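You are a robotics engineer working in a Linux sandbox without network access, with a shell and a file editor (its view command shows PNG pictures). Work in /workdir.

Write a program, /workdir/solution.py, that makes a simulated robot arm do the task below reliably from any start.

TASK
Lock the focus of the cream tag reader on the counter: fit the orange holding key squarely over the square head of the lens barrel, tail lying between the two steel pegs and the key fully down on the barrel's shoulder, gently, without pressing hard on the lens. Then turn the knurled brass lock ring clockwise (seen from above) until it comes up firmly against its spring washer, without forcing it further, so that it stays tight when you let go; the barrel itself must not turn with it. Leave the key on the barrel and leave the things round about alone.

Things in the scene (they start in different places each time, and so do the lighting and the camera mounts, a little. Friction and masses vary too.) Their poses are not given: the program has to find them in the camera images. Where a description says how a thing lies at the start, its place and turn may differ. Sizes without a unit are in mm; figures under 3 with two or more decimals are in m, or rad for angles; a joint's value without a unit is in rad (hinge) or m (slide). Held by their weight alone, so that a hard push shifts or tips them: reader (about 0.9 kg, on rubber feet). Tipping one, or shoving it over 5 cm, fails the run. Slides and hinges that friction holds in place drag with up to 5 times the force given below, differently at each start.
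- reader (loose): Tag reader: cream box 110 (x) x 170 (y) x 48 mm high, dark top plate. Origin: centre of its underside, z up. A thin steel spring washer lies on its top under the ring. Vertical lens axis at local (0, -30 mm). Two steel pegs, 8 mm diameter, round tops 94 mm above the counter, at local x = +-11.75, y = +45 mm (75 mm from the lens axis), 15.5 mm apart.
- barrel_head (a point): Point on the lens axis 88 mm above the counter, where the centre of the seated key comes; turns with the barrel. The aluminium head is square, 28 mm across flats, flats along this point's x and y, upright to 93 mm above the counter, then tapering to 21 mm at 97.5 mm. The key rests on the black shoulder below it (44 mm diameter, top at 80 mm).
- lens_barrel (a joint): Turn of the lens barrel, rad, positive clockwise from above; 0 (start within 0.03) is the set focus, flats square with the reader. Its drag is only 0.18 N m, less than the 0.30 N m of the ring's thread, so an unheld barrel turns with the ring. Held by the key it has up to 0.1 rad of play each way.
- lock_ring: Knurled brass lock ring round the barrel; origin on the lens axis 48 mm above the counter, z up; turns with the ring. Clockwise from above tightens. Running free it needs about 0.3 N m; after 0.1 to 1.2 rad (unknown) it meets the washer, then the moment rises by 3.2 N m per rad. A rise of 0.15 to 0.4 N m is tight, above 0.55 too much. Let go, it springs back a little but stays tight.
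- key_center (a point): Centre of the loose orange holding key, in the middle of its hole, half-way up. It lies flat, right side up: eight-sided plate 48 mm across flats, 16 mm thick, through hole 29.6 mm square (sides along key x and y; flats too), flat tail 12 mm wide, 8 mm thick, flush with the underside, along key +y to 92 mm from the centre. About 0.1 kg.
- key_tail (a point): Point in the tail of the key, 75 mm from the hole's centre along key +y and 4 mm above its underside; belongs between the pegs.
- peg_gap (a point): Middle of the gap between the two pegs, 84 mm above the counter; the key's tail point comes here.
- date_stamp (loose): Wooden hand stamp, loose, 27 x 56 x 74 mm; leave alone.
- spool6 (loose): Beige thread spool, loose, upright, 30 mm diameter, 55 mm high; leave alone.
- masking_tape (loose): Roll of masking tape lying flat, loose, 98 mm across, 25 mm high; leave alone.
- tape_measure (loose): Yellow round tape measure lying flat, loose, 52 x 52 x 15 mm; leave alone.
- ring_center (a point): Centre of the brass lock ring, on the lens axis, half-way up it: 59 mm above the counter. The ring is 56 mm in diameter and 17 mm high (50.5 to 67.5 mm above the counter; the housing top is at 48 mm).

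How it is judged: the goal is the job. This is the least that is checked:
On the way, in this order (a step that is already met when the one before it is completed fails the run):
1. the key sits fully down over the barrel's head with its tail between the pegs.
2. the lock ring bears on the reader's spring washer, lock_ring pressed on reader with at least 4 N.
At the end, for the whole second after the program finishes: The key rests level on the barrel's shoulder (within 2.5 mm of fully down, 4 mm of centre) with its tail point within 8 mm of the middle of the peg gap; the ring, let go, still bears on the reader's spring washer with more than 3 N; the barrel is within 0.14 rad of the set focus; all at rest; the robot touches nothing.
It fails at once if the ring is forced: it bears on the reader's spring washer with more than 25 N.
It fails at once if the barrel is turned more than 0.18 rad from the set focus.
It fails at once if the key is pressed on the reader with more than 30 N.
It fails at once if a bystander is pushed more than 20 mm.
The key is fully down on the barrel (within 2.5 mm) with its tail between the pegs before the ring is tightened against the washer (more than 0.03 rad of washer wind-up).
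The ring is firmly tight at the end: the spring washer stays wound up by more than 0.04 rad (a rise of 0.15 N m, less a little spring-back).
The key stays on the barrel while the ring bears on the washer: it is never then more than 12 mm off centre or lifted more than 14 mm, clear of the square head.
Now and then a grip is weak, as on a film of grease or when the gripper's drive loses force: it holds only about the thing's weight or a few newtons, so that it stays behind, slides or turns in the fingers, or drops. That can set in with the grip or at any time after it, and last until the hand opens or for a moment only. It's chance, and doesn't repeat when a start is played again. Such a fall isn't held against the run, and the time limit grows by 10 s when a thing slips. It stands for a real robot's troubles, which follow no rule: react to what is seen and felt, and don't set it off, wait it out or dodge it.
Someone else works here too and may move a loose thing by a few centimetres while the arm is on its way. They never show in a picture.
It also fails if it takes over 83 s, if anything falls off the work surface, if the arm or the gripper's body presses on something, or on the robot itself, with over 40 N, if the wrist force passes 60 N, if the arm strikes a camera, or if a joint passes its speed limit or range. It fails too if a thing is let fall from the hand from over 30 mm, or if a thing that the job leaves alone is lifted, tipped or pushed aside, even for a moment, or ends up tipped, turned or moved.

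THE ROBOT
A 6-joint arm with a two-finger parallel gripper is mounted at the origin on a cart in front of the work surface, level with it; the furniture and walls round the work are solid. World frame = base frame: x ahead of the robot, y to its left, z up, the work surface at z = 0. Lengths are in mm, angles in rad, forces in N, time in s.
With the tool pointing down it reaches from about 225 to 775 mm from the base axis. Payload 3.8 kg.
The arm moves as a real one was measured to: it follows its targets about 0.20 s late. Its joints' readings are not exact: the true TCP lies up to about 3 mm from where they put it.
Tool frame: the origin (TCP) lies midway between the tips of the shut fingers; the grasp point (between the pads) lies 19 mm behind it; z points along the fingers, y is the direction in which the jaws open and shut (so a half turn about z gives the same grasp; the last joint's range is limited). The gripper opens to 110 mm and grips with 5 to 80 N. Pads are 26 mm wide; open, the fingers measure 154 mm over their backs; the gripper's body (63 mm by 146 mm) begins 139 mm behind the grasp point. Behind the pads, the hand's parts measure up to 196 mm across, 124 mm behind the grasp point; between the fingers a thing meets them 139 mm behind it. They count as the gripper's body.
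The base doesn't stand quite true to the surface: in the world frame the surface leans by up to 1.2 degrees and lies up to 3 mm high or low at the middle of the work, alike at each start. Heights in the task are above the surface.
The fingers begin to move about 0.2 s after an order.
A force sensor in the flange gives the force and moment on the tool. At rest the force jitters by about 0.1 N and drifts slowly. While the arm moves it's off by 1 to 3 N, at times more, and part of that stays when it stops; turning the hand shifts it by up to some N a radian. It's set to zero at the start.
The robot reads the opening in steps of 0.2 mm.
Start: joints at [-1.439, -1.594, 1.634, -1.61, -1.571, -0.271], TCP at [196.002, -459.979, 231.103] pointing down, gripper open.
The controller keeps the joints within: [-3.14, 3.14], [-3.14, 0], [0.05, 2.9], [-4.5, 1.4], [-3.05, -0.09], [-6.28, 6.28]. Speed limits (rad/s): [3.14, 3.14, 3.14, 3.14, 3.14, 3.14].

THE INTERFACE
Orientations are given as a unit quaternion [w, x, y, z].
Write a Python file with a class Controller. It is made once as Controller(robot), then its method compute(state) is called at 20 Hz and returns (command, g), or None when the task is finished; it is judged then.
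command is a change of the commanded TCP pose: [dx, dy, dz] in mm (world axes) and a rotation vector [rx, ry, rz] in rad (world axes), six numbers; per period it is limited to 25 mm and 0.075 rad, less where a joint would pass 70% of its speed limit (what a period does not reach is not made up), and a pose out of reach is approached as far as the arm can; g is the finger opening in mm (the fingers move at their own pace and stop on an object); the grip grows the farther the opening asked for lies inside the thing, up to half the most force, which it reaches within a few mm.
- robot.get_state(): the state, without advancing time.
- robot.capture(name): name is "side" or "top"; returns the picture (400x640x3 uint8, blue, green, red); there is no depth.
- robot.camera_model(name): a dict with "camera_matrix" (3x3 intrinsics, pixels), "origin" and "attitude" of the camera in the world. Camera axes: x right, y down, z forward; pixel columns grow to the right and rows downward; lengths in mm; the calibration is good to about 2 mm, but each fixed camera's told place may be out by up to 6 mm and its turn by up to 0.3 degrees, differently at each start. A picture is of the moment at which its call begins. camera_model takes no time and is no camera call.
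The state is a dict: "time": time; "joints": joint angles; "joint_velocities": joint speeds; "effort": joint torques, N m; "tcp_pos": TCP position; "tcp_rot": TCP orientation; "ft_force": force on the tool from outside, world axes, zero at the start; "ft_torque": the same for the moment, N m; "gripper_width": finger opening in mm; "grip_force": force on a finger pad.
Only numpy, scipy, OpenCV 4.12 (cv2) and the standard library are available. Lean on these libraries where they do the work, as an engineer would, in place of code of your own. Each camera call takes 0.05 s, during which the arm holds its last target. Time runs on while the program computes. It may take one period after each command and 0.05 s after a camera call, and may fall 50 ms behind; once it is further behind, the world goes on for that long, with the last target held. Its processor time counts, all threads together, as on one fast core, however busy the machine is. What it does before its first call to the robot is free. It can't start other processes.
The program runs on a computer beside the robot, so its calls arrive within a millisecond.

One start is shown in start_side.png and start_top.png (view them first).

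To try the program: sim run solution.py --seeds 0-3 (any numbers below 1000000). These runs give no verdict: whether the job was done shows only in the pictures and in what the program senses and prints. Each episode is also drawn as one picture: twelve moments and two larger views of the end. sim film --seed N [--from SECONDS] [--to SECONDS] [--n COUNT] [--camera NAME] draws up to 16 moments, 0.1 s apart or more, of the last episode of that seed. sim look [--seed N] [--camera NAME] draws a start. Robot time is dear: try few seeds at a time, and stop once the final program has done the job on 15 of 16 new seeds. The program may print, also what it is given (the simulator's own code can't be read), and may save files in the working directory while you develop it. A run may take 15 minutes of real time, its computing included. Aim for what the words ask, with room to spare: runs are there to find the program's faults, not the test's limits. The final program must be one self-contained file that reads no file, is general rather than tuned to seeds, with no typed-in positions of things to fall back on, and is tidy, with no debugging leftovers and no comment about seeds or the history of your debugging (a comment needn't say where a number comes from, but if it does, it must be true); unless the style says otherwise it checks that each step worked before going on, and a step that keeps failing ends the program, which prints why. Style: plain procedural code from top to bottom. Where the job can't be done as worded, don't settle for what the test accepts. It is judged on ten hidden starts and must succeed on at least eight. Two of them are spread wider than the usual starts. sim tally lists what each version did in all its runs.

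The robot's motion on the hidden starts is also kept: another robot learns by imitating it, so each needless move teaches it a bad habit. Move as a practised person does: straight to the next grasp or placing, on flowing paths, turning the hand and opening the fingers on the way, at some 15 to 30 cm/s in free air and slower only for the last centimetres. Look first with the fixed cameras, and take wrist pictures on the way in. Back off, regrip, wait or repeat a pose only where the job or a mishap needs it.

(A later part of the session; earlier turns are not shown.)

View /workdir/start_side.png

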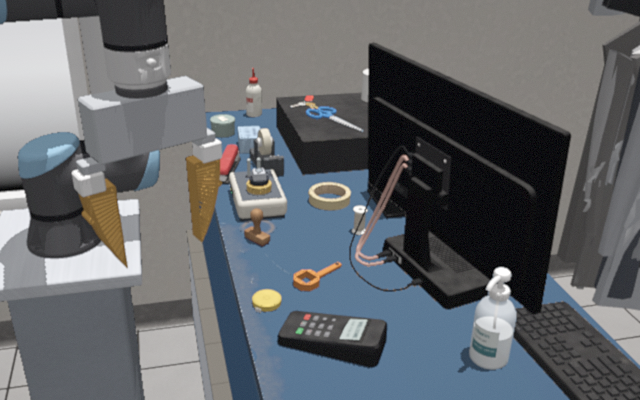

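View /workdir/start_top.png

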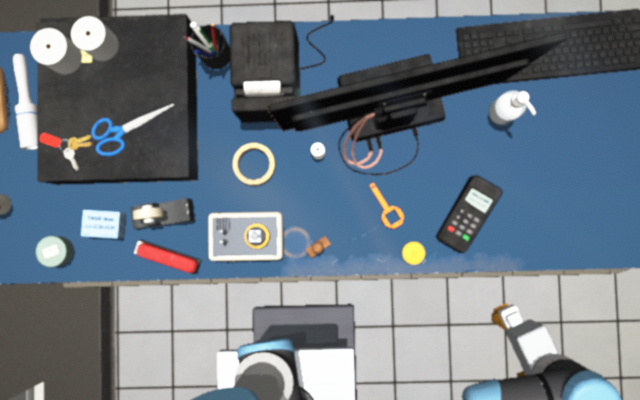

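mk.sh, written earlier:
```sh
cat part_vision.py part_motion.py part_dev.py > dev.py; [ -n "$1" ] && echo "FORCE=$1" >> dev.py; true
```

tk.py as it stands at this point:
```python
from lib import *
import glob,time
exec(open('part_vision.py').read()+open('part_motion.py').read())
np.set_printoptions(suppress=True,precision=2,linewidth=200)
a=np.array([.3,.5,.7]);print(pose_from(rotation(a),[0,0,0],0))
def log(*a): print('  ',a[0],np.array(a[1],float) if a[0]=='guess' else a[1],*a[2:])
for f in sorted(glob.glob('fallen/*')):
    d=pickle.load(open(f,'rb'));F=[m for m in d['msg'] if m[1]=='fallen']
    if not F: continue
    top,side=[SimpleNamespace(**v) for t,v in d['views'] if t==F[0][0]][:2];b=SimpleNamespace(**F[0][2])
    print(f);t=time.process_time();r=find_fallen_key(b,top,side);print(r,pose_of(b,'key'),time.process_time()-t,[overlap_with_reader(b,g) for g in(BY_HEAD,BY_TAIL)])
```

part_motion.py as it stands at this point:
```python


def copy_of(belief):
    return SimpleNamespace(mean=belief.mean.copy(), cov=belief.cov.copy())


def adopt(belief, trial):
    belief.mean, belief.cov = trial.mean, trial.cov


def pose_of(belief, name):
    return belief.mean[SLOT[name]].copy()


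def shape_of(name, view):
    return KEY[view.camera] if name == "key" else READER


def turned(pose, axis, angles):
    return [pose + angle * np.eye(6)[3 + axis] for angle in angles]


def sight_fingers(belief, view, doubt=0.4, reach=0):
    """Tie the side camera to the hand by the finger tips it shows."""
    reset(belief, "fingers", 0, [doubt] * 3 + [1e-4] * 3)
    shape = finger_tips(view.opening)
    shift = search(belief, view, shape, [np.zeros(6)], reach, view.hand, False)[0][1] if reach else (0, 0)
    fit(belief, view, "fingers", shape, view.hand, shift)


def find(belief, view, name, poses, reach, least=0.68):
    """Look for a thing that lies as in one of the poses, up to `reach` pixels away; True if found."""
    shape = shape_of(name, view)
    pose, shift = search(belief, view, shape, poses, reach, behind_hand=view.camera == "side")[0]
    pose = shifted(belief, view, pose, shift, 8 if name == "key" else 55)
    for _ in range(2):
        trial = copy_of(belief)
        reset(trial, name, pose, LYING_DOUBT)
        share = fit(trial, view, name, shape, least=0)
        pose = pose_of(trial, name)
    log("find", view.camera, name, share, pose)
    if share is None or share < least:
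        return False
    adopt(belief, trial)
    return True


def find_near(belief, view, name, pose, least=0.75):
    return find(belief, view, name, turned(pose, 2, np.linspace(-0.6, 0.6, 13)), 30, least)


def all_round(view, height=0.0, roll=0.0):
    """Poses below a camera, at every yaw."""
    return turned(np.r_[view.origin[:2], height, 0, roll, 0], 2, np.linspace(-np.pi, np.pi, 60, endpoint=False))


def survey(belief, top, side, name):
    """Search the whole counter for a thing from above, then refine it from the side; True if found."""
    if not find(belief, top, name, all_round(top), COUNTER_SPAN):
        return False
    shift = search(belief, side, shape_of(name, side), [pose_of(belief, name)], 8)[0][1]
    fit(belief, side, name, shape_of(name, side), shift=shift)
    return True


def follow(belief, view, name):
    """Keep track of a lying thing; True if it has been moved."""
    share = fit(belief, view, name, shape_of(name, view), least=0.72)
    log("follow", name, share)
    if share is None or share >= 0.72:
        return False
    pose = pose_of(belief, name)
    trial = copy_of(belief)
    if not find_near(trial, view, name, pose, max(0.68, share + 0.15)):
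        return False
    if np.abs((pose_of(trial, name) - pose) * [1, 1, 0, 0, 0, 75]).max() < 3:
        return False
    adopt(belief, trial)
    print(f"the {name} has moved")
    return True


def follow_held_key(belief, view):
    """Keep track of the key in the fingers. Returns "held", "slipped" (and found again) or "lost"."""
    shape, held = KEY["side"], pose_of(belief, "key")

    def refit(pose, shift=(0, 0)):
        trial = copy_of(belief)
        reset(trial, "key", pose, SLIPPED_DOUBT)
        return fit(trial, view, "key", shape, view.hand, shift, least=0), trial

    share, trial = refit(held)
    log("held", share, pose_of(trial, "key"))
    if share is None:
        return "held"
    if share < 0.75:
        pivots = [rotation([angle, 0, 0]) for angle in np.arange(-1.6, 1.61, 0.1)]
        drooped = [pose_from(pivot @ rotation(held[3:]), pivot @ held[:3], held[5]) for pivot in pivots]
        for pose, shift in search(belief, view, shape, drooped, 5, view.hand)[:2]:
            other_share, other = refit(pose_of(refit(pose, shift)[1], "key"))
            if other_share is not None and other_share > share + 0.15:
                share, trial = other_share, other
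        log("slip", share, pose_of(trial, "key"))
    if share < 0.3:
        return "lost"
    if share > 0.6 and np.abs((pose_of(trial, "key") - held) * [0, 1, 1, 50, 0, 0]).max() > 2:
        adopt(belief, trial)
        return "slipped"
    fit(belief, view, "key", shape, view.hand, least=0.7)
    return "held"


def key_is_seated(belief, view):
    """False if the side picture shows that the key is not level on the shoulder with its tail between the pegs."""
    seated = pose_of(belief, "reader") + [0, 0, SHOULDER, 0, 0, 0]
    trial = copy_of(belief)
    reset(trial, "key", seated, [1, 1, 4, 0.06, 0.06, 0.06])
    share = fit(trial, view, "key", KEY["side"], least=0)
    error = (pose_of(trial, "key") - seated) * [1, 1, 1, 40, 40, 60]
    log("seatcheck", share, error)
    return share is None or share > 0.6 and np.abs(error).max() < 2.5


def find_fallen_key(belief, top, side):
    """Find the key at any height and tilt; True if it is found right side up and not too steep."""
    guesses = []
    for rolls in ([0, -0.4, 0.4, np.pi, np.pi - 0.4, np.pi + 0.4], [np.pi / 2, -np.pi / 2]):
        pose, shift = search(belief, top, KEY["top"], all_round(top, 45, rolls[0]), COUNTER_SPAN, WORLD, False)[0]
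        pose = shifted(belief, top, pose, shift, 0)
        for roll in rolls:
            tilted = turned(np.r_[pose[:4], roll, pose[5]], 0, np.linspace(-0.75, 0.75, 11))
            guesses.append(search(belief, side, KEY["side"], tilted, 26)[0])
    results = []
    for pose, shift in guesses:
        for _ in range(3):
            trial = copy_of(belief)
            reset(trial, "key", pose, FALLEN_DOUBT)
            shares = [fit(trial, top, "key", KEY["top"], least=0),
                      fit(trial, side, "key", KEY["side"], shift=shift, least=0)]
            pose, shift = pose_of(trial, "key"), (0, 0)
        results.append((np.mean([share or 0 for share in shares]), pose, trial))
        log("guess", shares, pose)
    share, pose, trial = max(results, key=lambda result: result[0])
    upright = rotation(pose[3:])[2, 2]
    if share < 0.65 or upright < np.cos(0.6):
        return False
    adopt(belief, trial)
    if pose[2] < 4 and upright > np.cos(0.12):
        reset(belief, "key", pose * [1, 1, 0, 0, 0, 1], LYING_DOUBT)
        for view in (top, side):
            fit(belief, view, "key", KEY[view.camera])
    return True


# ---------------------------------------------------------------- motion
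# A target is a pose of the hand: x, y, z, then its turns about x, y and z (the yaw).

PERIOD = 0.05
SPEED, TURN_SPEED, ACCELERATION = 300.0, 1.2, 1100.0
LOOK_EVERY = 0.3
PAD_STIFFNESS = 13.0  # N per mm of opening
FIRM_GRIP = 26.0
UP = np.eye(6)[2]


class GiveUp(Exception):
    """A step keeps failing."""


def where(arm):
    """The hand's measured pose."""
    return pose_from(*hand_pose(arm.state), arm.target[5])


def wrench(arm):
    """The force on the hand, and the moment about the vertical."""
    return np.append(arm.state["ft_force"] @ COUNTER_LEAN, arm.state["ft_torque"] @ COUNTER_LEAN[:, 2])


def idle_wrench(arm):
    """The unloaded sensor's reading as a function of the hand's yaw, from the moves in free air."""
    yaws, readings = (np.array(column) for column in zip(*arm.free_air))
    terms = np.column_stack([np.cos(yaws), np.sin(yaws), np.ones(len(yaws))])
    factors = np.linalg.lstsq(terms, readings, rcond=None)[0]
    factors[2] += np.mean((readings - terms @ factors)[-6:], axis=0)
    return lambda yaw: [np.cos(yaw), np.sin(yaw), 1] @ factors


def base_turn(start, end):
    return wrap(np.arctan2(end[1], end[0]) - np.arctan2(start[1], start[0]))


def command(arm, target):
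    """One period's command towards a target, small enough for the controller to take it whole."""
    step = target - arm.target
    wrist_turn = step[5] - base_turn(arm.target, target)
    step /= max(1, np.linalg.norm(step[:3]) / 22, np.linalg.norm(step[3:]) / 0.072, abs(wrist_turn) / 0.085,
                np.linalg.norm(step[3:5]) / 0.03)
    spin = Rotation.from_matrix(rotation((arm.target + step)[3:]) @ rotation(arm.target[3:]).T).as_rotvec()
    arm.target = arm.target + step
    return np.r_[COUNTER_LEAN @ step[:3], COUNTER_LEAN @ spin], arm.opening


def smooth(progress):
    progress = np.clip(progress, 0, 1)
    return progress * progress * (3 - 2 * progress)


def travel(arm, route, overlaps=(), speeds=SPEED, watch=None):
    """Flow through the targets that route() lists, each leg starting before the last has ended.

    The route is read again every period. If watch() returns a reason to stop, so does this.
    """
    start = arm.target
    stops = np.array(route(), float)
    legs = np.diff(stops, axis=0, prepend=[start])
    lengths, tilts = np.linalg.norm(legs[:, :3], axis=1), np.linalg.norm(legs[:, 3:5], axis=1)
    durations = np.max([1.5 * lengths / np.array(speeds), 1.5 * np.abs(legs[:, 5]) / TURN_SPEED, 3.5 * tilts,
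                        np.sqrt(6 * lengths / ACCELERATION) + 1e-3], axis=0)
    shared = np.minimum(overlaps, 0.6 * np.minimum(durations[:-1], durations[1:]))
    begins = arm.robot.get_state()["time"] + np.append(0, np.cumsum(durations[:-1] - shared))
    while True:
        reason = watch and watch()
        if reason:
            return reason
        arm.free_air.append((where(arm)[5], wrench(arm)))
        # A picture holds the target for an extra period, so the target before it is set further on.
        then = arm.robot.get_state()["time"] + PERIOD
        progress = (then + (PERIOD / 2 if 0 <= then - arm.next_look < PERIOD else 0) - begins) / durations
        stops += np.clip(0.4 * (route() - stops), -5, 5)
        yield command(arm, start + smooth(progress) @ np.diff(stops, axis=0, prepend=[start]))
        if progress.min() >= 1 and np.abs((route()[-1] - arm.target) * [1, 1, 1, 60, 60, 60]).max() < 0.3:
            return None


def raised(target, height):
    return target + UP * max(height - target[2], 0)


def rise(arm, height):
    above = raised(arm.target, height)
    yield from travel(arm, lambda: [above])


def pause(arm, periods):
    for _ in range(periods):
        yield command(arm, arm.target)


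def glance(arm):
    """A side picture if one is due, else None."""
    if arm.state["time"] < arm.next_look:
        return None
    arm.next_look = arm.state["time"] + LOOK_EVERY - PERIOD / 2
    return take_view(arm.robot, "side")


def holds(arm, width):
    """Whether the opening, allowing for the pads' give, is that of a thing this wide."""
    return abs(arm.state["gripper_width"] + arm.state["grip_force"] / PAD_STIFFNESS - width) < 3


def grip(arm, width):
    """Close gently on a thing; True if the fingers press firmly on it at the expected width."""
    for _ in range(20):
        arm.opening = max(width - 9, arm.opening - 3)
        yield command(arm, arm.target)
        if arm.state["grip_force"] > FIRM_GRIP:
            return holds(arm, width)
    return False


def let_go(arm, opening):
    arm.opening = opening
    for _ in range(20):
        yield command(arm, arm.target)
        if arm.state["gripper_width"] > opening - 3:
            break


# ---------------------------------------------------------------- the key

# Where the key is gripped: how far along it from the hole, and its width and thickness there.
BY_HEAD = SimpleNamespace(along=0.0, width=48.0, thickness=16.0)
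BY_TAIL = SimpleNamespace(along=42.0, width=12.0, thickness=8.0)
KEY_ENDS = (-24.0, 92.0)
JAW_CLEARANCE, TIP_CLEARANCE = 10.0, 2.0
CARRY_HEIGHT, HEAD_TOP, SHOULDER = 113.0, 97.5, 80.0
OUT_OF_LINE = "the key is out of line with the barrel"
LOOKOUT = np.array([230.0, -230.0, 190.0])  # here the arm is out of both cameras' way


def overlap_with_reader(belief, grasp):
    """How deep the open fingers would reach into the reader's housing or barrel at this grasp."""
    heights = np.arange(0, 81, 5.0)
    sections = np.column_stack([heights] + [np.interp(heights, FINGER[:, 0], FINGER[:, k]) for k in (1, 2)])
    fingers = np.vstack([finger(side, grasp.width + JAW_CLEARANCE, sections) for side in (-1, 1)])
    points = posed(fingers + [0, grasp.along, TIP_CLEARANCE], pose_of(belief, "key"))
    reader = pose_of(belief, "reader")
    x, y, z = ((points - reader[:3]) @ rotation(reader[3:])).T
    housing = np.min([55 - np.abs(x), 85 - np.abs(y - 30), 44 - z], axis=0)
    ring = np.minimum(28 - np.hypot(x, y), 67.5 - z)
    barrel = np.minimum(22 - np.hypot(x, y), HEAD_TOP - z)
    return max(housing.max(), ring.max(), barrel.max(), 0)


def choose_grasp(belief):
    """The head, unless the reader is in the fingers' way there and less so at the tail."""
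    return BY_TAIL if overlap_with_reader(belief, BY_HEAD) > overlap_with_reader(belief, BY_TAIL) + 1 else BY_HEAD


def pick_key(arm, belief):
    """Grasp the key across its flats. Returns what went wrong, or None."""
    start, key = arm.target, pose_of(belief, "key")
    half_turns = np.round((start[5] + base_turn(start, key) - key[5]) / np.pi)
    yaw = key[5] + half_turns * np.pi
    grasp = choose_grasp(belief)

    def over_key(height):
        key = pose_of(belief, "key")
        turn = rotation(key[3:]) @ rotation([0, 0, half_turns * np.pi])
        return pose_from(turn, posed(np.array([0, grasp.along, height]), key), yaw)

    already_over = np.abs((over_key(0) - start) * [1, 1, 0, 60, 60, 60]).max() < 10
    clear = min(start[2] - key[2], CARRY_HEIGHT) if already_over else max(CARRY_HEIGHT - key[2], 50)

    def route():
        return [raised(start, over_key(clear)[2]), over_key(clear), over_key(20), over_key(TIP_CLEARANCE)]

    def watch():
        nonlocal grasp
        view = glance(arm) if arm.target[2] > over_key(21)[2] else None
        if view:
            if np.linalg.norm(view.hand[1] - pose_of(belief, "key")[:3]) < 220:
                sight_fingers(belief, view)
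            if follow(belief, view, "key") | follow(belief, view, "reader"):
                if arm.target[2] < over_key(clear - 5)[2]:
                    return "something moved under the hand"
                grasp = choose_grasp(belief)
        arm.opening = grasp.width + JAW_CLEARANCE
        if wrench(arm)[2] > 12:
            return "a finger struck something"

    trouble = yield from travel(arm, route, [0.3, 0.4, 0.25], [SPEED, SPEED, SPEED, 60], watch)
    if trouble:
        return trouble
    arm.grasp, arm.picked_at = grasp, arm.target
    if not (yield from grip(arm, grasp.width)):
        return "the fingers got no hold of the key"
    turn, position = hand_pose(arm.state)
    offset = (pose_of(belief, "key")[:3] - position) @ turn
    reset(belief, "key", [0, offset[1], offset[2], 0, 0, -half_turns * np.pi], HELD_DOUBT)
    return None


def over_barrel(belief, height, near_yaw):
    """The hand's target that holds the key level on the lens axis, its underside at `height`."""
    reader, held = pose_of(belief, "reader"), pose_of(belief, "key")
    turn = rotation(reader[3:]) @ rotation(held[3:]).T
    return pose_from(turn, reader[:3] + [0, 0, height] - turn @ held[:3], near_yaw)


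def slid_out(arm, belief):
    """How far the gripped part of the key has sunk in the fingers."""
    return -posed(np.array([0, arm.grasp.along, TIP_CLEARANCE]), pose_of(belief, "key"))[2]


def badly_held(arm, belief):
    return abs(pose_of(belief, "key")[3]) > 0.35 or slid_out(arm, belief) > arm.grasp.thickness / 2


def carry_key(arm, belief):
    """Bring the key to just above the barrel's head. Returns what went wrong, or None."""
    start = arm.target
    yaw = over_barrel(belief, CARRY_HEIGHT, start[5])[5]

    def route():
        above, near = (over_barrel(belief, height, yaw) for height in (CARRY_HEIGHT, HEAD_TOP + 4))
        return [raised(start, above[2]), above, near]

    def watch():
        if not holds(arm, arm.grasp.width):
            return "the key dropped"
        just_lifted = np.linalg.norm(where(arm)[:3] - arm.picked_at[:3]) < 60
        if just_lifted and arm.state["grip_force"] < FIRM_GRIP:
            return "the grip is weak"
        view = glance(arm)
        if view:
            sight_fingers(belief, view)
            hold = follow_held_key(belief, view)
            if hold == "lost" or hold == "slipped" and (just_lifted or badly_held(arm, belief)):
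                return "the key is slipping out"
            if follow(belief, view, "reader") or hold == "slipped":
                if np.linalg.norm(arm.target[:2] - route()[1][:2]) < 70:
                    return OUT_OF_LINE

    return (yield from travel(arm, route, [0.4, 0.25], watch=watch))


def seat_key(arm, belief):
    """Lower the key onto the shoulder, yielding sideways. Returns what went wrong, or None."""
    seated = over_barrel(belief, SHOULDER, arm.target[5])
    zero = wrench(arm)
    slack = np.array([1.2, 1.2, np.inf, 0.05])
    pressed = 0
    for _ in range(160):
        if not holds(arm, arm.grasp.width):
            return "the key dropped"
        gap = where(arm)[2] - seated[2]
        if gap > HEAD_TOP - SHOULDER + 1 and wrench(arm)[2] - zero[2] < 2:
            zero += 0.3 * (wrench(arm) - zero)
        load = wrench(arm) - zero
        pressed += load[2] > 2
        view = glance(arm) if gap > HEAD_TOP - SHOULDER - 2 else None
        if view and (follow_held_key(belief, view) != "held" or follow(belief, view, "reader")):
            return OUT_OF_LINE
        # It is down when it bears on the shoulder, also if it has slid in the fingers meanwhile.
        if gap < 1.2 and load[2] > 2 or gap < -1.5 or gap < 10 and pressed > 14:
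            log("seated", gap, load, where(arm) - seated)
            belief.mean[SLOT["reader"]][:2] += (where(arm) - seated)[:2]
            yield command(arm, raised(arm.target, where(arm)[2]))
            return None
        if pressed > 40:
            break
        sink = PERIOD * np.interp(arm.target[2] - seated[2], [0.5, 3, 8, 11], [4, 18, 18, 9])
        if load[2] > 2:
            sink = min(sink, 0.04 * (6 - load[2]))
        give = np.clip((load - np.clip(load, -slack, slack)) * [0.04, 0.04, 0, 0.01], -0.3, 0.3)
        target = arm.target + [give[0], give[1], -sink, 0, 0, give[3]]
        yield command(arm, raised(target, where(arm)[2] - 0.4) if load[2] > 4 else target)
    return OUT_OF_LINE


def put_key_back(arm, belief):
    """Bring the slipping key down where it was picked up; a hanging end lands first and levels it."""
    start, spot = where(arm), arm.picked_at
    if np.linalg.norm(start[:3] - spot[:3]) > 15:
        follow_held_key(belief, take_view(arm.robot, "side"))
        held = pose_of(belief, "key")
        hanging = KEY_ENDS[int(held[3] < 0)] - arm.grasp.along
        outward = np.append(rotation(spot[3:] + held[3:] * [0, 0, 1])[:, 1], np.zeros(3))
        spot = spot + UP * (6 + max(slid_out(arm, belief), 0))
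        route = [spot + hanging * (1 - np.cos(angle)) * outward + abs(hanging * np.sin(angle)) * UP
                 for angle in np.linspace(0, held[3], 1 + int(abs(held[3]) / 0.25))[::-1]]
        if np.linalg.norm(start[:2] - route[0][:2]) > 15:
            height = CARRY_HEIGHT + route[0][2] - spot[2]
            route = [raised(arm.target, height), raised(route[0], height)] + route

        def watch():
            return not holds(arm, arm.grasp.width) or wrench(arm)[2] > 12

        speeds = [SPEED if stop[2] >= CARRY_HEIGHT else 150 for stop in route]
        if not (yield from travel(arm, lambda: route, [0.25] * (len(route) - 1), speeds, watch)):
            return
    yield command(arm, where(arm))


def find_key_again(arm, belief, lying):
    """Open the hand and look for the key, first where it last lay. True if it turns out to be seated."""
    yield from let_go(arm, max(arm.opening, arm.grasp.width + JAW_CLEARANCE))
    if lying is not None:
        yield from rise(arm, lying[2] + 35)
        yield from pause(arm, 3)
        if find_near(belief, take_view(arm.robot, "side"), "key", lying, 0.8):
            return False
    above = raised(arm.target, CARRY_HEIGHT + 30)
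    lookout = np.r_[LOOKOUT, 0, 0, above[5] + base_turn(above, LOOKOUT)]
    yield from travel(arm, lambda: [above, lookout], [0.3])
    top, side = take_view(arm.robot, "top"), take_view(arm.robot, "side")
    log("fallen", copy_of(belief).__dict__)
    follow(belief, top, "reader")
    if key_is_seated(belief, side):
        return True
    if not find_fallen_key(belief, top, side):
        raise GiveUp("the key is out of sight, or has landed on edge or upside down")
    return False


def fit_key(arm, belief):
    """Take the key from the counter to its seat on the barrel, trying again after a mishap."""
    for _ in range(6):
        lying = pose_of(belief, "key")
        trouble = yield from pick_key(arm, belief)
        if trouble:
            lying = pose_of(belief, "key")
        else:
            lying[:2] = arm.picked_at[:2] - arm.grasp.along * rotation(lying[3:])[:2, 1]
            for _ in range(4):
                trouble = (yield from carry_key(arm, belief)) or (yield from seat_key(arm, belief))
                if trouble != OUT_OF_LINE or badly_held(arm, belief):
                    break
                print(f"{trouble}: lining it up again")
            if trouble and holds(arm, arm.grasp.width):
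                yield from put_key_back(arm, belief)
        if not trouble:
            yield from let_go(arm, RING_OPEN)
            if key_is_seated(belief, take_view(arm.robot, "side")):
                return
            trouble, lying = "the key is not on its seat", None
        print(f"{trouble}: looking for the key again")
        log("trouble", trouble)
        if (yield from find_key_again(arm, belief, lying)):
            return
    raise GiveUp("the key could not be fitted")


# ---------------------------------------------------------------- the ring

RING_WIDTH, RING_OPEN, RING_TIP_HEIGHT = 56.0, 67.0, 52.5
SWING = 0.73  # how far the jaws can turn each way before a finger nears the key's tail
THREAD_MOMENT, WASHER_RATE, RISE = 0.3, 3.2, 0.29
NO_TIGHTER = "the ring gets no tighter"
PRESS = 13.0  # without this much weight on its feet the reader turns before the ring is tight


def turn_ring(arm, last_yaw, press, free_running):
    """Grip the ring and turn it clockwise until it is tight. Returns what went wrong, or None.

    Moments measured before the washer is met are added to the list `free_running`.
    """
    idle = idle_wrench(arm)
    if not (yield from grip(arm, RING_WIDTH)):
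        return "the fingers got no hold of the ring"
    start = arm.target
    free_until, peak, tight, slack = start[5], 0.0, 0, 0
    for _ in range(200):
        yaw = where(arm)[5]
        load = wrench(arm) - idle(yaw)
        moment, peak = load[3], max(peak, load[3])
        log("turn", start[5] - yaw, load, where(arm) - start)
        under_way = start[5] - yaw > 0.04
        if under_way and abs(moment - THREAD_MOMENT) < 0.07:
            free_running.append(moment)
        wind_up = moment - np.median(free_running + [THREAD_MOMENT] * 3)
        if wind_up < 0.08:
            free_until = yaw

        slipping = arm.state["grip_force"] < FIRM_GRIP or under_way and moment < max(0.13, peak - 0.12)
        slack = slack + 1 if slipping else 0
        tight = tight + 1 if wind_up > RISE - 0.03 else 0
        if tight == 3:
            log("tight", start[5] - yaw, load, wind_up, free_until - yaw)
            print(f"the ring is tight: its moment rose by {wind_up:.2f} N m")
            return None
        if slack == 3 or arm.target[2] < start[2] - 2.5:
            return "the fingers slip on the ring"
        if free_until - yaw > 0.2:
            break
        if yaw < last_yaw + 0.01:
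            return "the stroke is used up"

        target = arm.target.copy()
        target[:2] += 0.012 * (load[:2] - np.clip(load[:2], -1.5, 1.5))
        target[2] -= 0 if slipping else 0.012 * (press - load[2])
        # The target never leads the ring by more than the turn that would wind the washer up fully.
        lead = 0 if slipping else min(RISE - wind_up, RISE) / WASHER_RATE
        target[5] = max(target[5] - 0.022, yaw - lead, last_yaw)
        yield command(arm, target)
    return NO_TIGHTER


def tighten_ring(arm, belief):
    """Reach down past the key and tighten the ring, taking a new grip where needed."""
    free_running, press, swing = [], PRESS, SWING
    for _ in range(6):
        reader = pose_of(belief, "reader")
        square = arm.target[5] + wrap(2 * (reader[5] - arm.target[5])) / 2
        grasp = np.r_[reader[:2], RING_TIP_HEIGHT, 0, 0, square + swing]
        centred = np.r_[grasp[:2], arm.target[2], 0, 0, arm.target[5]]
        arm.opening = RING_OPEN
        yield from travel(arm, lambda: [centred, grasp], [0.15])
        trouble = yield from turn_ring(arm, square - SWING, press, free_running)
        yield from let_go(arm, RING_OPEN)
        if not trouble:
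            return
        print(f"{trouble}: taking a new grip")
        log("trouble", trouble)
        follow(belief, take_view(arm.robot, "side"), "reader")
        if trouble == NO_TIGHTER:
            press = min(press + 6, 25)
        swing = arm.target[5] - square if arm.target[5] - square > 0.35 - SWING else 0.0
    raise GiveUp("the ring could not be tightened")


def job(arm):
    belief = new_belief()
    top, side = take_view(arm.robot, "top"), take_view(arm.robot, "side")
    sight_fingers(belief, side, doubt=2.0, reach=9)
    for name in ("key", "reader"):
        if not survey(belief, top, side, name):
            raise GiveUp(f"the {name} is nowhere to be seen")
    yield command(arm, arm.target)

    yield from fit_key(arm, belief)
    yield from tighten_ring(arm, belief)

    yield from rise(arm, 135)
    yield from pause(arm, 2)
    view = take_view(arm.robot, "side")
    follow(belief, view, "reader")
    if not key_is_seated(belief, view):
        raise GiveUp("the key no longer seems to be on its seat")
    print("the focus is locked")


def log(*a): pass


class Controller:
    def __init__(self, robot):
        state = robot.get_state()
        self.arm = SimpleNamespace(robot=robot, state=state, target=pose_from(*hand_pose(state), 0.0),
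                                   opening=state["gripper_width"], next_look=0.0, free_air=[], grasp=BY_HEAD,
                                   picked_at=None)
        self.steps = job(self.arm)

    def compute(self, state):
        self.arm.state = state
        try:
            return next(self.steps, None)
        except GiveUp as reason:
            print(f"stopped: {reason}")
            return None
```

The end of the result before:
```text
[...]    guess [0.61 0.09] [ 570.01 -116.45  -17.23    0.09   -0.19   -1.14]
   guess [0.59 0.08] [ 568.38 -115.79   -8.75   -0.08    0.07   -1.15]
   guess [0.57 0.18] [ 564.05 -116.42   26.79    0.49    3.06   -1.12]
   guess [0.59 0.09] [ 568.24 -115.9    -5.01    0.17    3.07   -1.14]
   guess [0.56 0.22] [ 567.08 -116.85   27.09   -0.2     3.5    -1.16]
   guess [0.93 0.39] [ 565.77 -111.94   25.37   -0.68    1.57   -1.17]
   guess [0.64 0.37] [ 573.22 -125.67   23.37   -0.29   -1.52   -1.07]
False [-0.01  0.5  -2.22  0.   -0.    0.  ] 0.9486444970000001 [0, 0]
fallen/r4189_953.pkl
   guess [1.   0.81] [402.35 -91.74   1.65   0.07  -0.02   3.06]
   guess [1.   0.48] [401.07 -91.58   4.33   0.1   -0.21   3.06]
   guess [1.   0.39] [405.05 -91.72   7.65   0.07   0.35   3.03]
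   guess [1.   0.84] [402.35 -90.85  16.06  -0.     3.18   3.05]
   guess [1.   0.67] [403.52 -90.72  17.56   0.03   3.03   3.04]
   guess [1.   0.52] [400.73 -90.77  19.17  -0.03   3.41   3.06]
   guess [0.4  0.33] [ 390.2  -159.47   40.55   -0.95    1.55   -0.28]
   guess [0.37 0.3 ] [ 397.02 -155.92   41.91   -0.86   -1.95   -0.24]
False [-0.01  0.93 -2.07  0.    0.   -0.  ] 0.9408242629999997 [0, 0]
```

```bash
cd /workdir; python3 - <<'E'
s=open('part_motion.py').read()
def rep(a,b,new):
    global s
    i=s.index(a);j=s.index(b,i+1);s=s[:i]+new+s[j:]
rep("def find_fallen_key","# ------",'''def find_fallen_key(belief, top, side):
    """Find the key at any height and tilt; True if it is found right side up and not too steep."""
    def refine(pose, doubt, shift=(0, 0)):
        for _ in range(3):
            trial = copy_of(belief)
            reset(trial, "key", pose, doubt)
            shares = [fit(trial, top, "key", KEY["top"], least=0) or 0,
                      fit(trial, side, "key", KEY["side"], shift=shift, least=0) or 0]
            pose, shift = pose_of(trial, "key"), (0, 0)
        log("guess", shares, pose)
        return np.mean(shares), pose, trial

    guesses = []
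    for rolls in ([0, -0.4, 0.4, np.pi], [np.pi / 2, -np.pi / 2]):
        pose, shift = search(belief, top, KEY["top"], all_round(top, 45, rolls[0]), COUNTER_SPAN, WORLD, False)[0]
        x, y, z, _, _, yaw = shifted(belief, top, pose, shift, 0)
        for roll in rolls:
            tilted = turned(np.array([x, y, z, 0, roll, yaw]), 0, np.linspace(-0.75, 0.75, 11))
            pose, shift = search(belief, side, KEY["side"], tilted, 26)[0]
            guesses.append(refine(pose, FALLEN_DOUBT, shift))
    best = max(guesses, key=lambda guess: guess[0])
    x, y, _, _, _, yaw = best[1]
    flat = max((refine([x, y, z, 0, roll, yaw], LYING_DOUBT) for z, roll in [(0, 0), (16, np.pi)]),
               key=lambda guess: guess[0])
    share, pose, trial = flat if flat[0] > best[0] - 0.06 else best
    if share < 0.65 or rotation(pose[3:])[2, 2] < np.cos(0.6):
        return False
    adopt(belief, trial)
    return True


''')
open('part_motion.py','w').write(s)
E
python3 tk.py | grep -B2 -E "^(True|False)"; sh mk.sh; sim run dev.py --seeds 30-41 | tee out.txt | grep -v -E "drawn|0.00 find|printed"
```

```text
   guess [1.   0.62] [ 449.63 -163.91    0.07   -0.     -0.      2.64]
   guess [1.   0.99] [ 449.77 -163.81   16.05   -0.      3.14    2.64]
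False [-0.02 -0.08 -2.48 -0.01 -0.    0.  ] 0.9067201839999999 [0, 0]
--
   guess [1. 1.] [ 449.71 -108.97   -0.02   -0.      0.     -0.65]
   guess [1.  0.6] [ 449.68 -109.     16.      0.      3.14   -0.65]
True [ 449.71 -108.97   -0.02   -0.      0.     -0.65] 0.902108492 [0, 0]
--
   guess [1.   0.61] [ 491.43 -192.96    0.01    0.      0.     -0.66]
   guess [1.   0.96] [ 491.32 -192.96   16.04    0.      3.14   -0.65]
False [ 0.01  0.54 -2.2   0.    0.    0.  ] 0.9022029010000003 [0, 0]
--
   guess [0.33 0.  ] [ 461.59 -119.94    0.01    0.     -0.     -0.77]
   guess [0.38 0.  ] [ 462.2  -119.89   16.     -0.      3.14   -0.76]
False [ 0.01  0.25 -2.54  0.   -0.    0.  ] 0.9083709359999999 [0, 0]
--
   guess [0.56 0.12] [ 568.58 -116.1    -0.     -0.      0.     -1.14]
   guess [0.54 0.17] [ 568.72 -115.72   15.99   -0.      3.14   -1.14]
False [-0.01  0.5  -2.22  0.   -0.    0.  ] 0.9253665189999998 [0, 0]
--
   guess [1.   0.82] [402.73 -91.03   0.01   0.    -0.     3.06]
   guess [1. 1.] [402.61 -91.04  15.99  -0.     3.14   3.05]
False [-0.01  0.93 -2.07  0.    0.   -0.  ] 0.8933019660000001 [0, 0]
seed 30: ran (15.07 s, 0.33 s of it while the program computed)
  peaks (forces smoothed over 0.04 s; joint_speed as a share of its limit): {'wrist_N': 14.22, 'joint_speed': 0.36}
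    the ring is tight: its moment rose by 0.26 N m
    the focus is locked
    log 3788_1023
    4.78 find side reader 0.5862068965517241 [495.344  31.986  -0.042   0.      0.      0.053]
    8.72 seated -0.4548024975069467 [ 0.173  0.114  3.85  -0.008] [ 0.601 -0.036 -0.455 -0.    -0.    -0.   ]
    9.12 seatcheck 0.8974358974358975 [-0.169  0.024 -0.206  1.144 -0.843  2.457]
    12.53 tight 0.5130930847693735 [-2.021  1.918 12.699  0.577] 0.2621868139585417 0.10342902648085817
    13.62 seatcheck 0.9166666666666666 [ 0.018 -0.005  0.105  1.47  -1.397  1.277]
seed 31: ran (1.68 s, 0.28 s of it while the program computed)
  peaks (forces smoothed over 0.04 s; joint_speed as a share of its limit): {'wrist_N': 0.03, 'joint_speed': 0.0}
    stopped: the reader is nowhere to be seen
    log 3836_933
seed 32: ran (14.37 s, 0.32 s of it while the program computed)
  peaks (forces smoothed over 0.04 s; joint_speed as a share of its limit): {'wrist_N': 13.11, 'joint_speed': 0.36}
    the ring is tight: its moment rose by 0.27 N m
    the focus is locked
    log 4064_932
    7.96 seated -0.46683229805813653 [-0.271  0.465  2.318 -0.006] [-0.005  0.016 -0.467 -0.     0.    -0.001]
    8.36 seatcheck 1.0 [ 0.149 -0.026 -0.325  0.217 -0.172 -0.801]
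    11.86 tight 0.5516624211655544 [-1.985  1.208 12.622  0.575] 0.26978256122101496 0.0974415372749493
    12.96 seatcheck 0.9833333333333333 [ 0.243 -0.062 -0.41  -0.489 -0.104 -0.696]
seed 33: ran (14.26 s, 0.21 s of it while the program computed)
  peaks (forces smoothed over 0.04 s; joint_speed as a share of its limit): {'wrist_N': 13.76, 'joint_speed': 0.36}; upsets: ['holding_key was moved 18 mm at 1.4 s']
    the key has moved
    the ring is tight: its moment rose by 0.28 N m
    the focus is locked
    log 4134_1220
    1.56 find side key 1.0 [ 427.753 -241.634    0.046    0.       0.      -1.782]
    7.91 seated 0.030032685892123823 [-0.854  0.54   4.879 -0.003] [-0.019 -0.013  0.03  -0.001  0.    -0.   ]
    8.31 seatcheck 0.9655172413793104 [ 0.224 -0.067 -0.03   0.224  0.296  0.215]
    11.81 tight 0.527444521195329 [-2.198  1.869 12.874  0.581] 0.2774661517703012 0.10997086626545811
    12.91 seatcheck 0.9655172413793104 [ 0.123 -0.042  0.088  0.353  0.244  0.108]
seed 34: ran (15.37 s, 0.23 s of it while the program computed)
  peaks (forces smoothed over 0.04 s; joint_speed as a share of its limit): {'wrist_N': 15.48, 'joint_speed': 0.36}
    the ring is tight: its moment rose by 0.27 N m
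    the focus is locked
    log 4128_1099
    7.83 seated 0.11388773683106024 [-1.76   0.977  7.153  0.005] [ 0.141  0.026  0.114 -0.001 -0.     0.   ]
    8.22 seatcheck 0.9629629629629629 [-0.069  0.023 -0.264 -0.098 -0.374 -0.451]
    12.93 tight 1.0005889321049362 [-1.396  1.684 12.343  0.574] 0.2686093002711055 0.10738728332507472
    14.03 seatcheck 0.9491525423728814 [-0.258  0.054 -0.213  0.134 -0.827 -0.599]
seed 35: ran (15.47 s, 0.27 s of it while the program computed)
  peaks (forces smoothed over 0.04 s; joint_speed as a share of its limit): {'wrist_N': 14.03, 'joint_speed': 0.36}; upsets: ['holding_key was moved 22 mm at 1.3 s']
    the key has moved
    the ring is tight: its moment rose by 0.28 N m
    the focus is locked
    log 4074_1042
    1.52 find side key 0.9795918367346939 [ 537.084 -360.482    0.055   -0.       0.      -1.425]
    8.07 seated 0.4814474572783354 [-1.061 -0.479  3.323 -0.031] [-0.008 -0.081  0.481 -0.     0.    -0.   ]
    8.47 seatcheck 1.0 [-0.294  0.093  0.125  0.411 -1.163  0.178]
    12.92 tight 0.9062183933965783 [-1.446  1.902 12.958  0.588] 0.27889619699316737 0.09562754103908928
    14.02 seatcheck 0.8813559322033898 [-0.176  0.074  0.243  0.558 -1.028 -0.866]
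seed 36: ran (14.43 s, 0.43 s of it while the program computed)
  peaks (forces smoothed over 0.04 s; joint_speed as a share of its limit): {'wrist_N': 13.6, 'joint_speed': 0.36}
    the ring is tight: its moment rose by 0.27 N m
    the focus is locked
    log 3834_1103
    7.80 seated 0.598235634155742 [-0.583 -1.083  6.722  0.023] [ 0.168 -0.405  0.598 -0.    -0.    -0.   ]
    8.20 seatcheck 0.9803921568627451 [-0.235  0.048  0.142  0.235 -0.729 -0.428]
    11.90 tight 0.6275222874184457 [-1.247  2.014 13.246  0.577] 0.27219832864420057 0.09752437742234998
    13.00 seatcheck 1.0 [-0.261  0.052  0.147  0.134 -0.641 -0.387]
seed 37: ran (16.61 s, 0.41 s of it while the program computed)
  peaks (forces smoothed over 0.04 s; joint_speed as a share of its limit): {'wrist_N': 14.42, 'joint_speed': 0.36}
    the ring is tight: its moment rose by 0.27 N m
    the focus is locked
    log 4169_942
    8.96 seated 0.5230011918509518 [ 0.26   0.006  3.825 -0.003] [ 0.168 -0.005  0.523  0.    -0.    -0.   ]
    9.36 seatcheck 0.925 [-0.162  0.041  0.293  0.93  -0.807  0.113]
    14.16 tight 1.0500336852164918 [-1.714  1.737 13.065  0.568] 0.2654426747110654 0.0876718023460081
    15.26 seatcheck 0.9285714285714286 [ 0.089 -0.016  0.15   0.491 -1.104 -0.382]
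seed 38: ran (14.48 s, 0.43 s of it while the program computed)
  peaks (forces smoothed over 0.04 s; joint_speed as a share of its limit): {'wrist_N': 14.81, 'joint_speed': 0.36}; upsets: ['holding_key was moved 34 mm at 1.4 s']
    the key has moved
    the ring is tight: its moment rose by 0.27 N m
    the focus is locked
    log 3956_1242
    1.37 find side key 0.97 [ 500.497 -320.07    -0.003   -0.       0.      -1.677]
    4.52 slip 0.7450980392156863 [-0.012 -0.581 -1.334  0.003 -0.001  0.004]
    8.37 seated 0.49991897261926965 [-0.729  0.778  4.721 -0.005] [ 0.034  0.022  0.5   -0.    -0.     0.   ]
    8.77 seatcheck 0.9069767441860465 [-0.178  0.051  0.317  0.984 -0.832 -0.003]
    11.92 tight 0.4231813239732176 [-2.315  2.418 12.752  0.576] 0.274064054996645 0.10248263227445886
    13.02 seatcheck 0.94 [-0.007  0.019  0.393  1.121 -0.972  0.201]
seed 39: ran (16.4 s, 0.5 s of it while the program computed)
  peaks (forces smoothed over 0.04 s; joint_speed as a share of its limit): {'wrist_N': 15.31, 'joint_speed': 0.36}
    the ring is tight: its moment rose by 0.28 N m
    the focus is locked
    log 4014_1146
    9.10 seated -0.1107121957837478 [-0.621  0.492  5.31  -0.021] [ 0.289 -0.033 -0.111 -0.    -0.     0.   ]
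    9.50 seatcheck 0.9636363636363636 [-0.141  0.029 -0.151 -0.002 -0.475 -0.163]
    13.95 tight 0.8861869522781388 [-1.879  1.415 12.745  0.584] 0.2765067978129989 0.11209206757449153
    15.05 seatcheck 0.9818181818181818 [-0.181  0.035 -0.175 -0.056 -0.552 -0.129]
seed 40: ran (1.6 s, 0.2 s of it while the program computed)
  peaks (forces smoothed over 0.04 s; joint_speed as a share of its limit): {'wrist_N': 0.03, 'joint_speed': 0.0}
    stopped: the reader is nowhere to be seen
    log 3832_1255
seed 41: ran (15.07 s, 0.12 s of it while the program computed)
  peaks (forces smoothed over 0.04 s; joint_speed as a share of its limit): {'wrist_N': 14.71, 'joint_speed': 0.36}; upsets: ['holding_key was moved 15 mm at 1.2 s']
    the key has moved
    the ring is tight: its moment rose by 0.28 N m
    the focus is locked
    log 3919_1094
    1.47 find side key 1.0 [ 444.319 -226.121    0.059    0.       0.      -1.182]
    4.42 find side reader 0.6333333333333333 [468.761 -17.278  -0.102   0.      0.      0.202]
    4.72 slip 0.4827586206896552 [-0.01  -0.282 -2.656  0.005 -0.     0.005]
    7.77 seated 0.5178483749209306 [0.854 0.095 3.196 0.004] [ 0.401  0.041  0.518 -0.    -0.    -0.   ]
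    8.17 seatcheck 1.0 [-0.427  0.108  0.105  0.373 -0.582  0.329]
    12.62 tight 0.89898374971246 [-1.816  1.88  12.911  0.586] 0.27697123860987805 0.10628416135193754
    13.72 seatcheck 0.9298245614035088 [-0.234  0.073  0.405  1.1   -0.418 -1.073]
12 run
```

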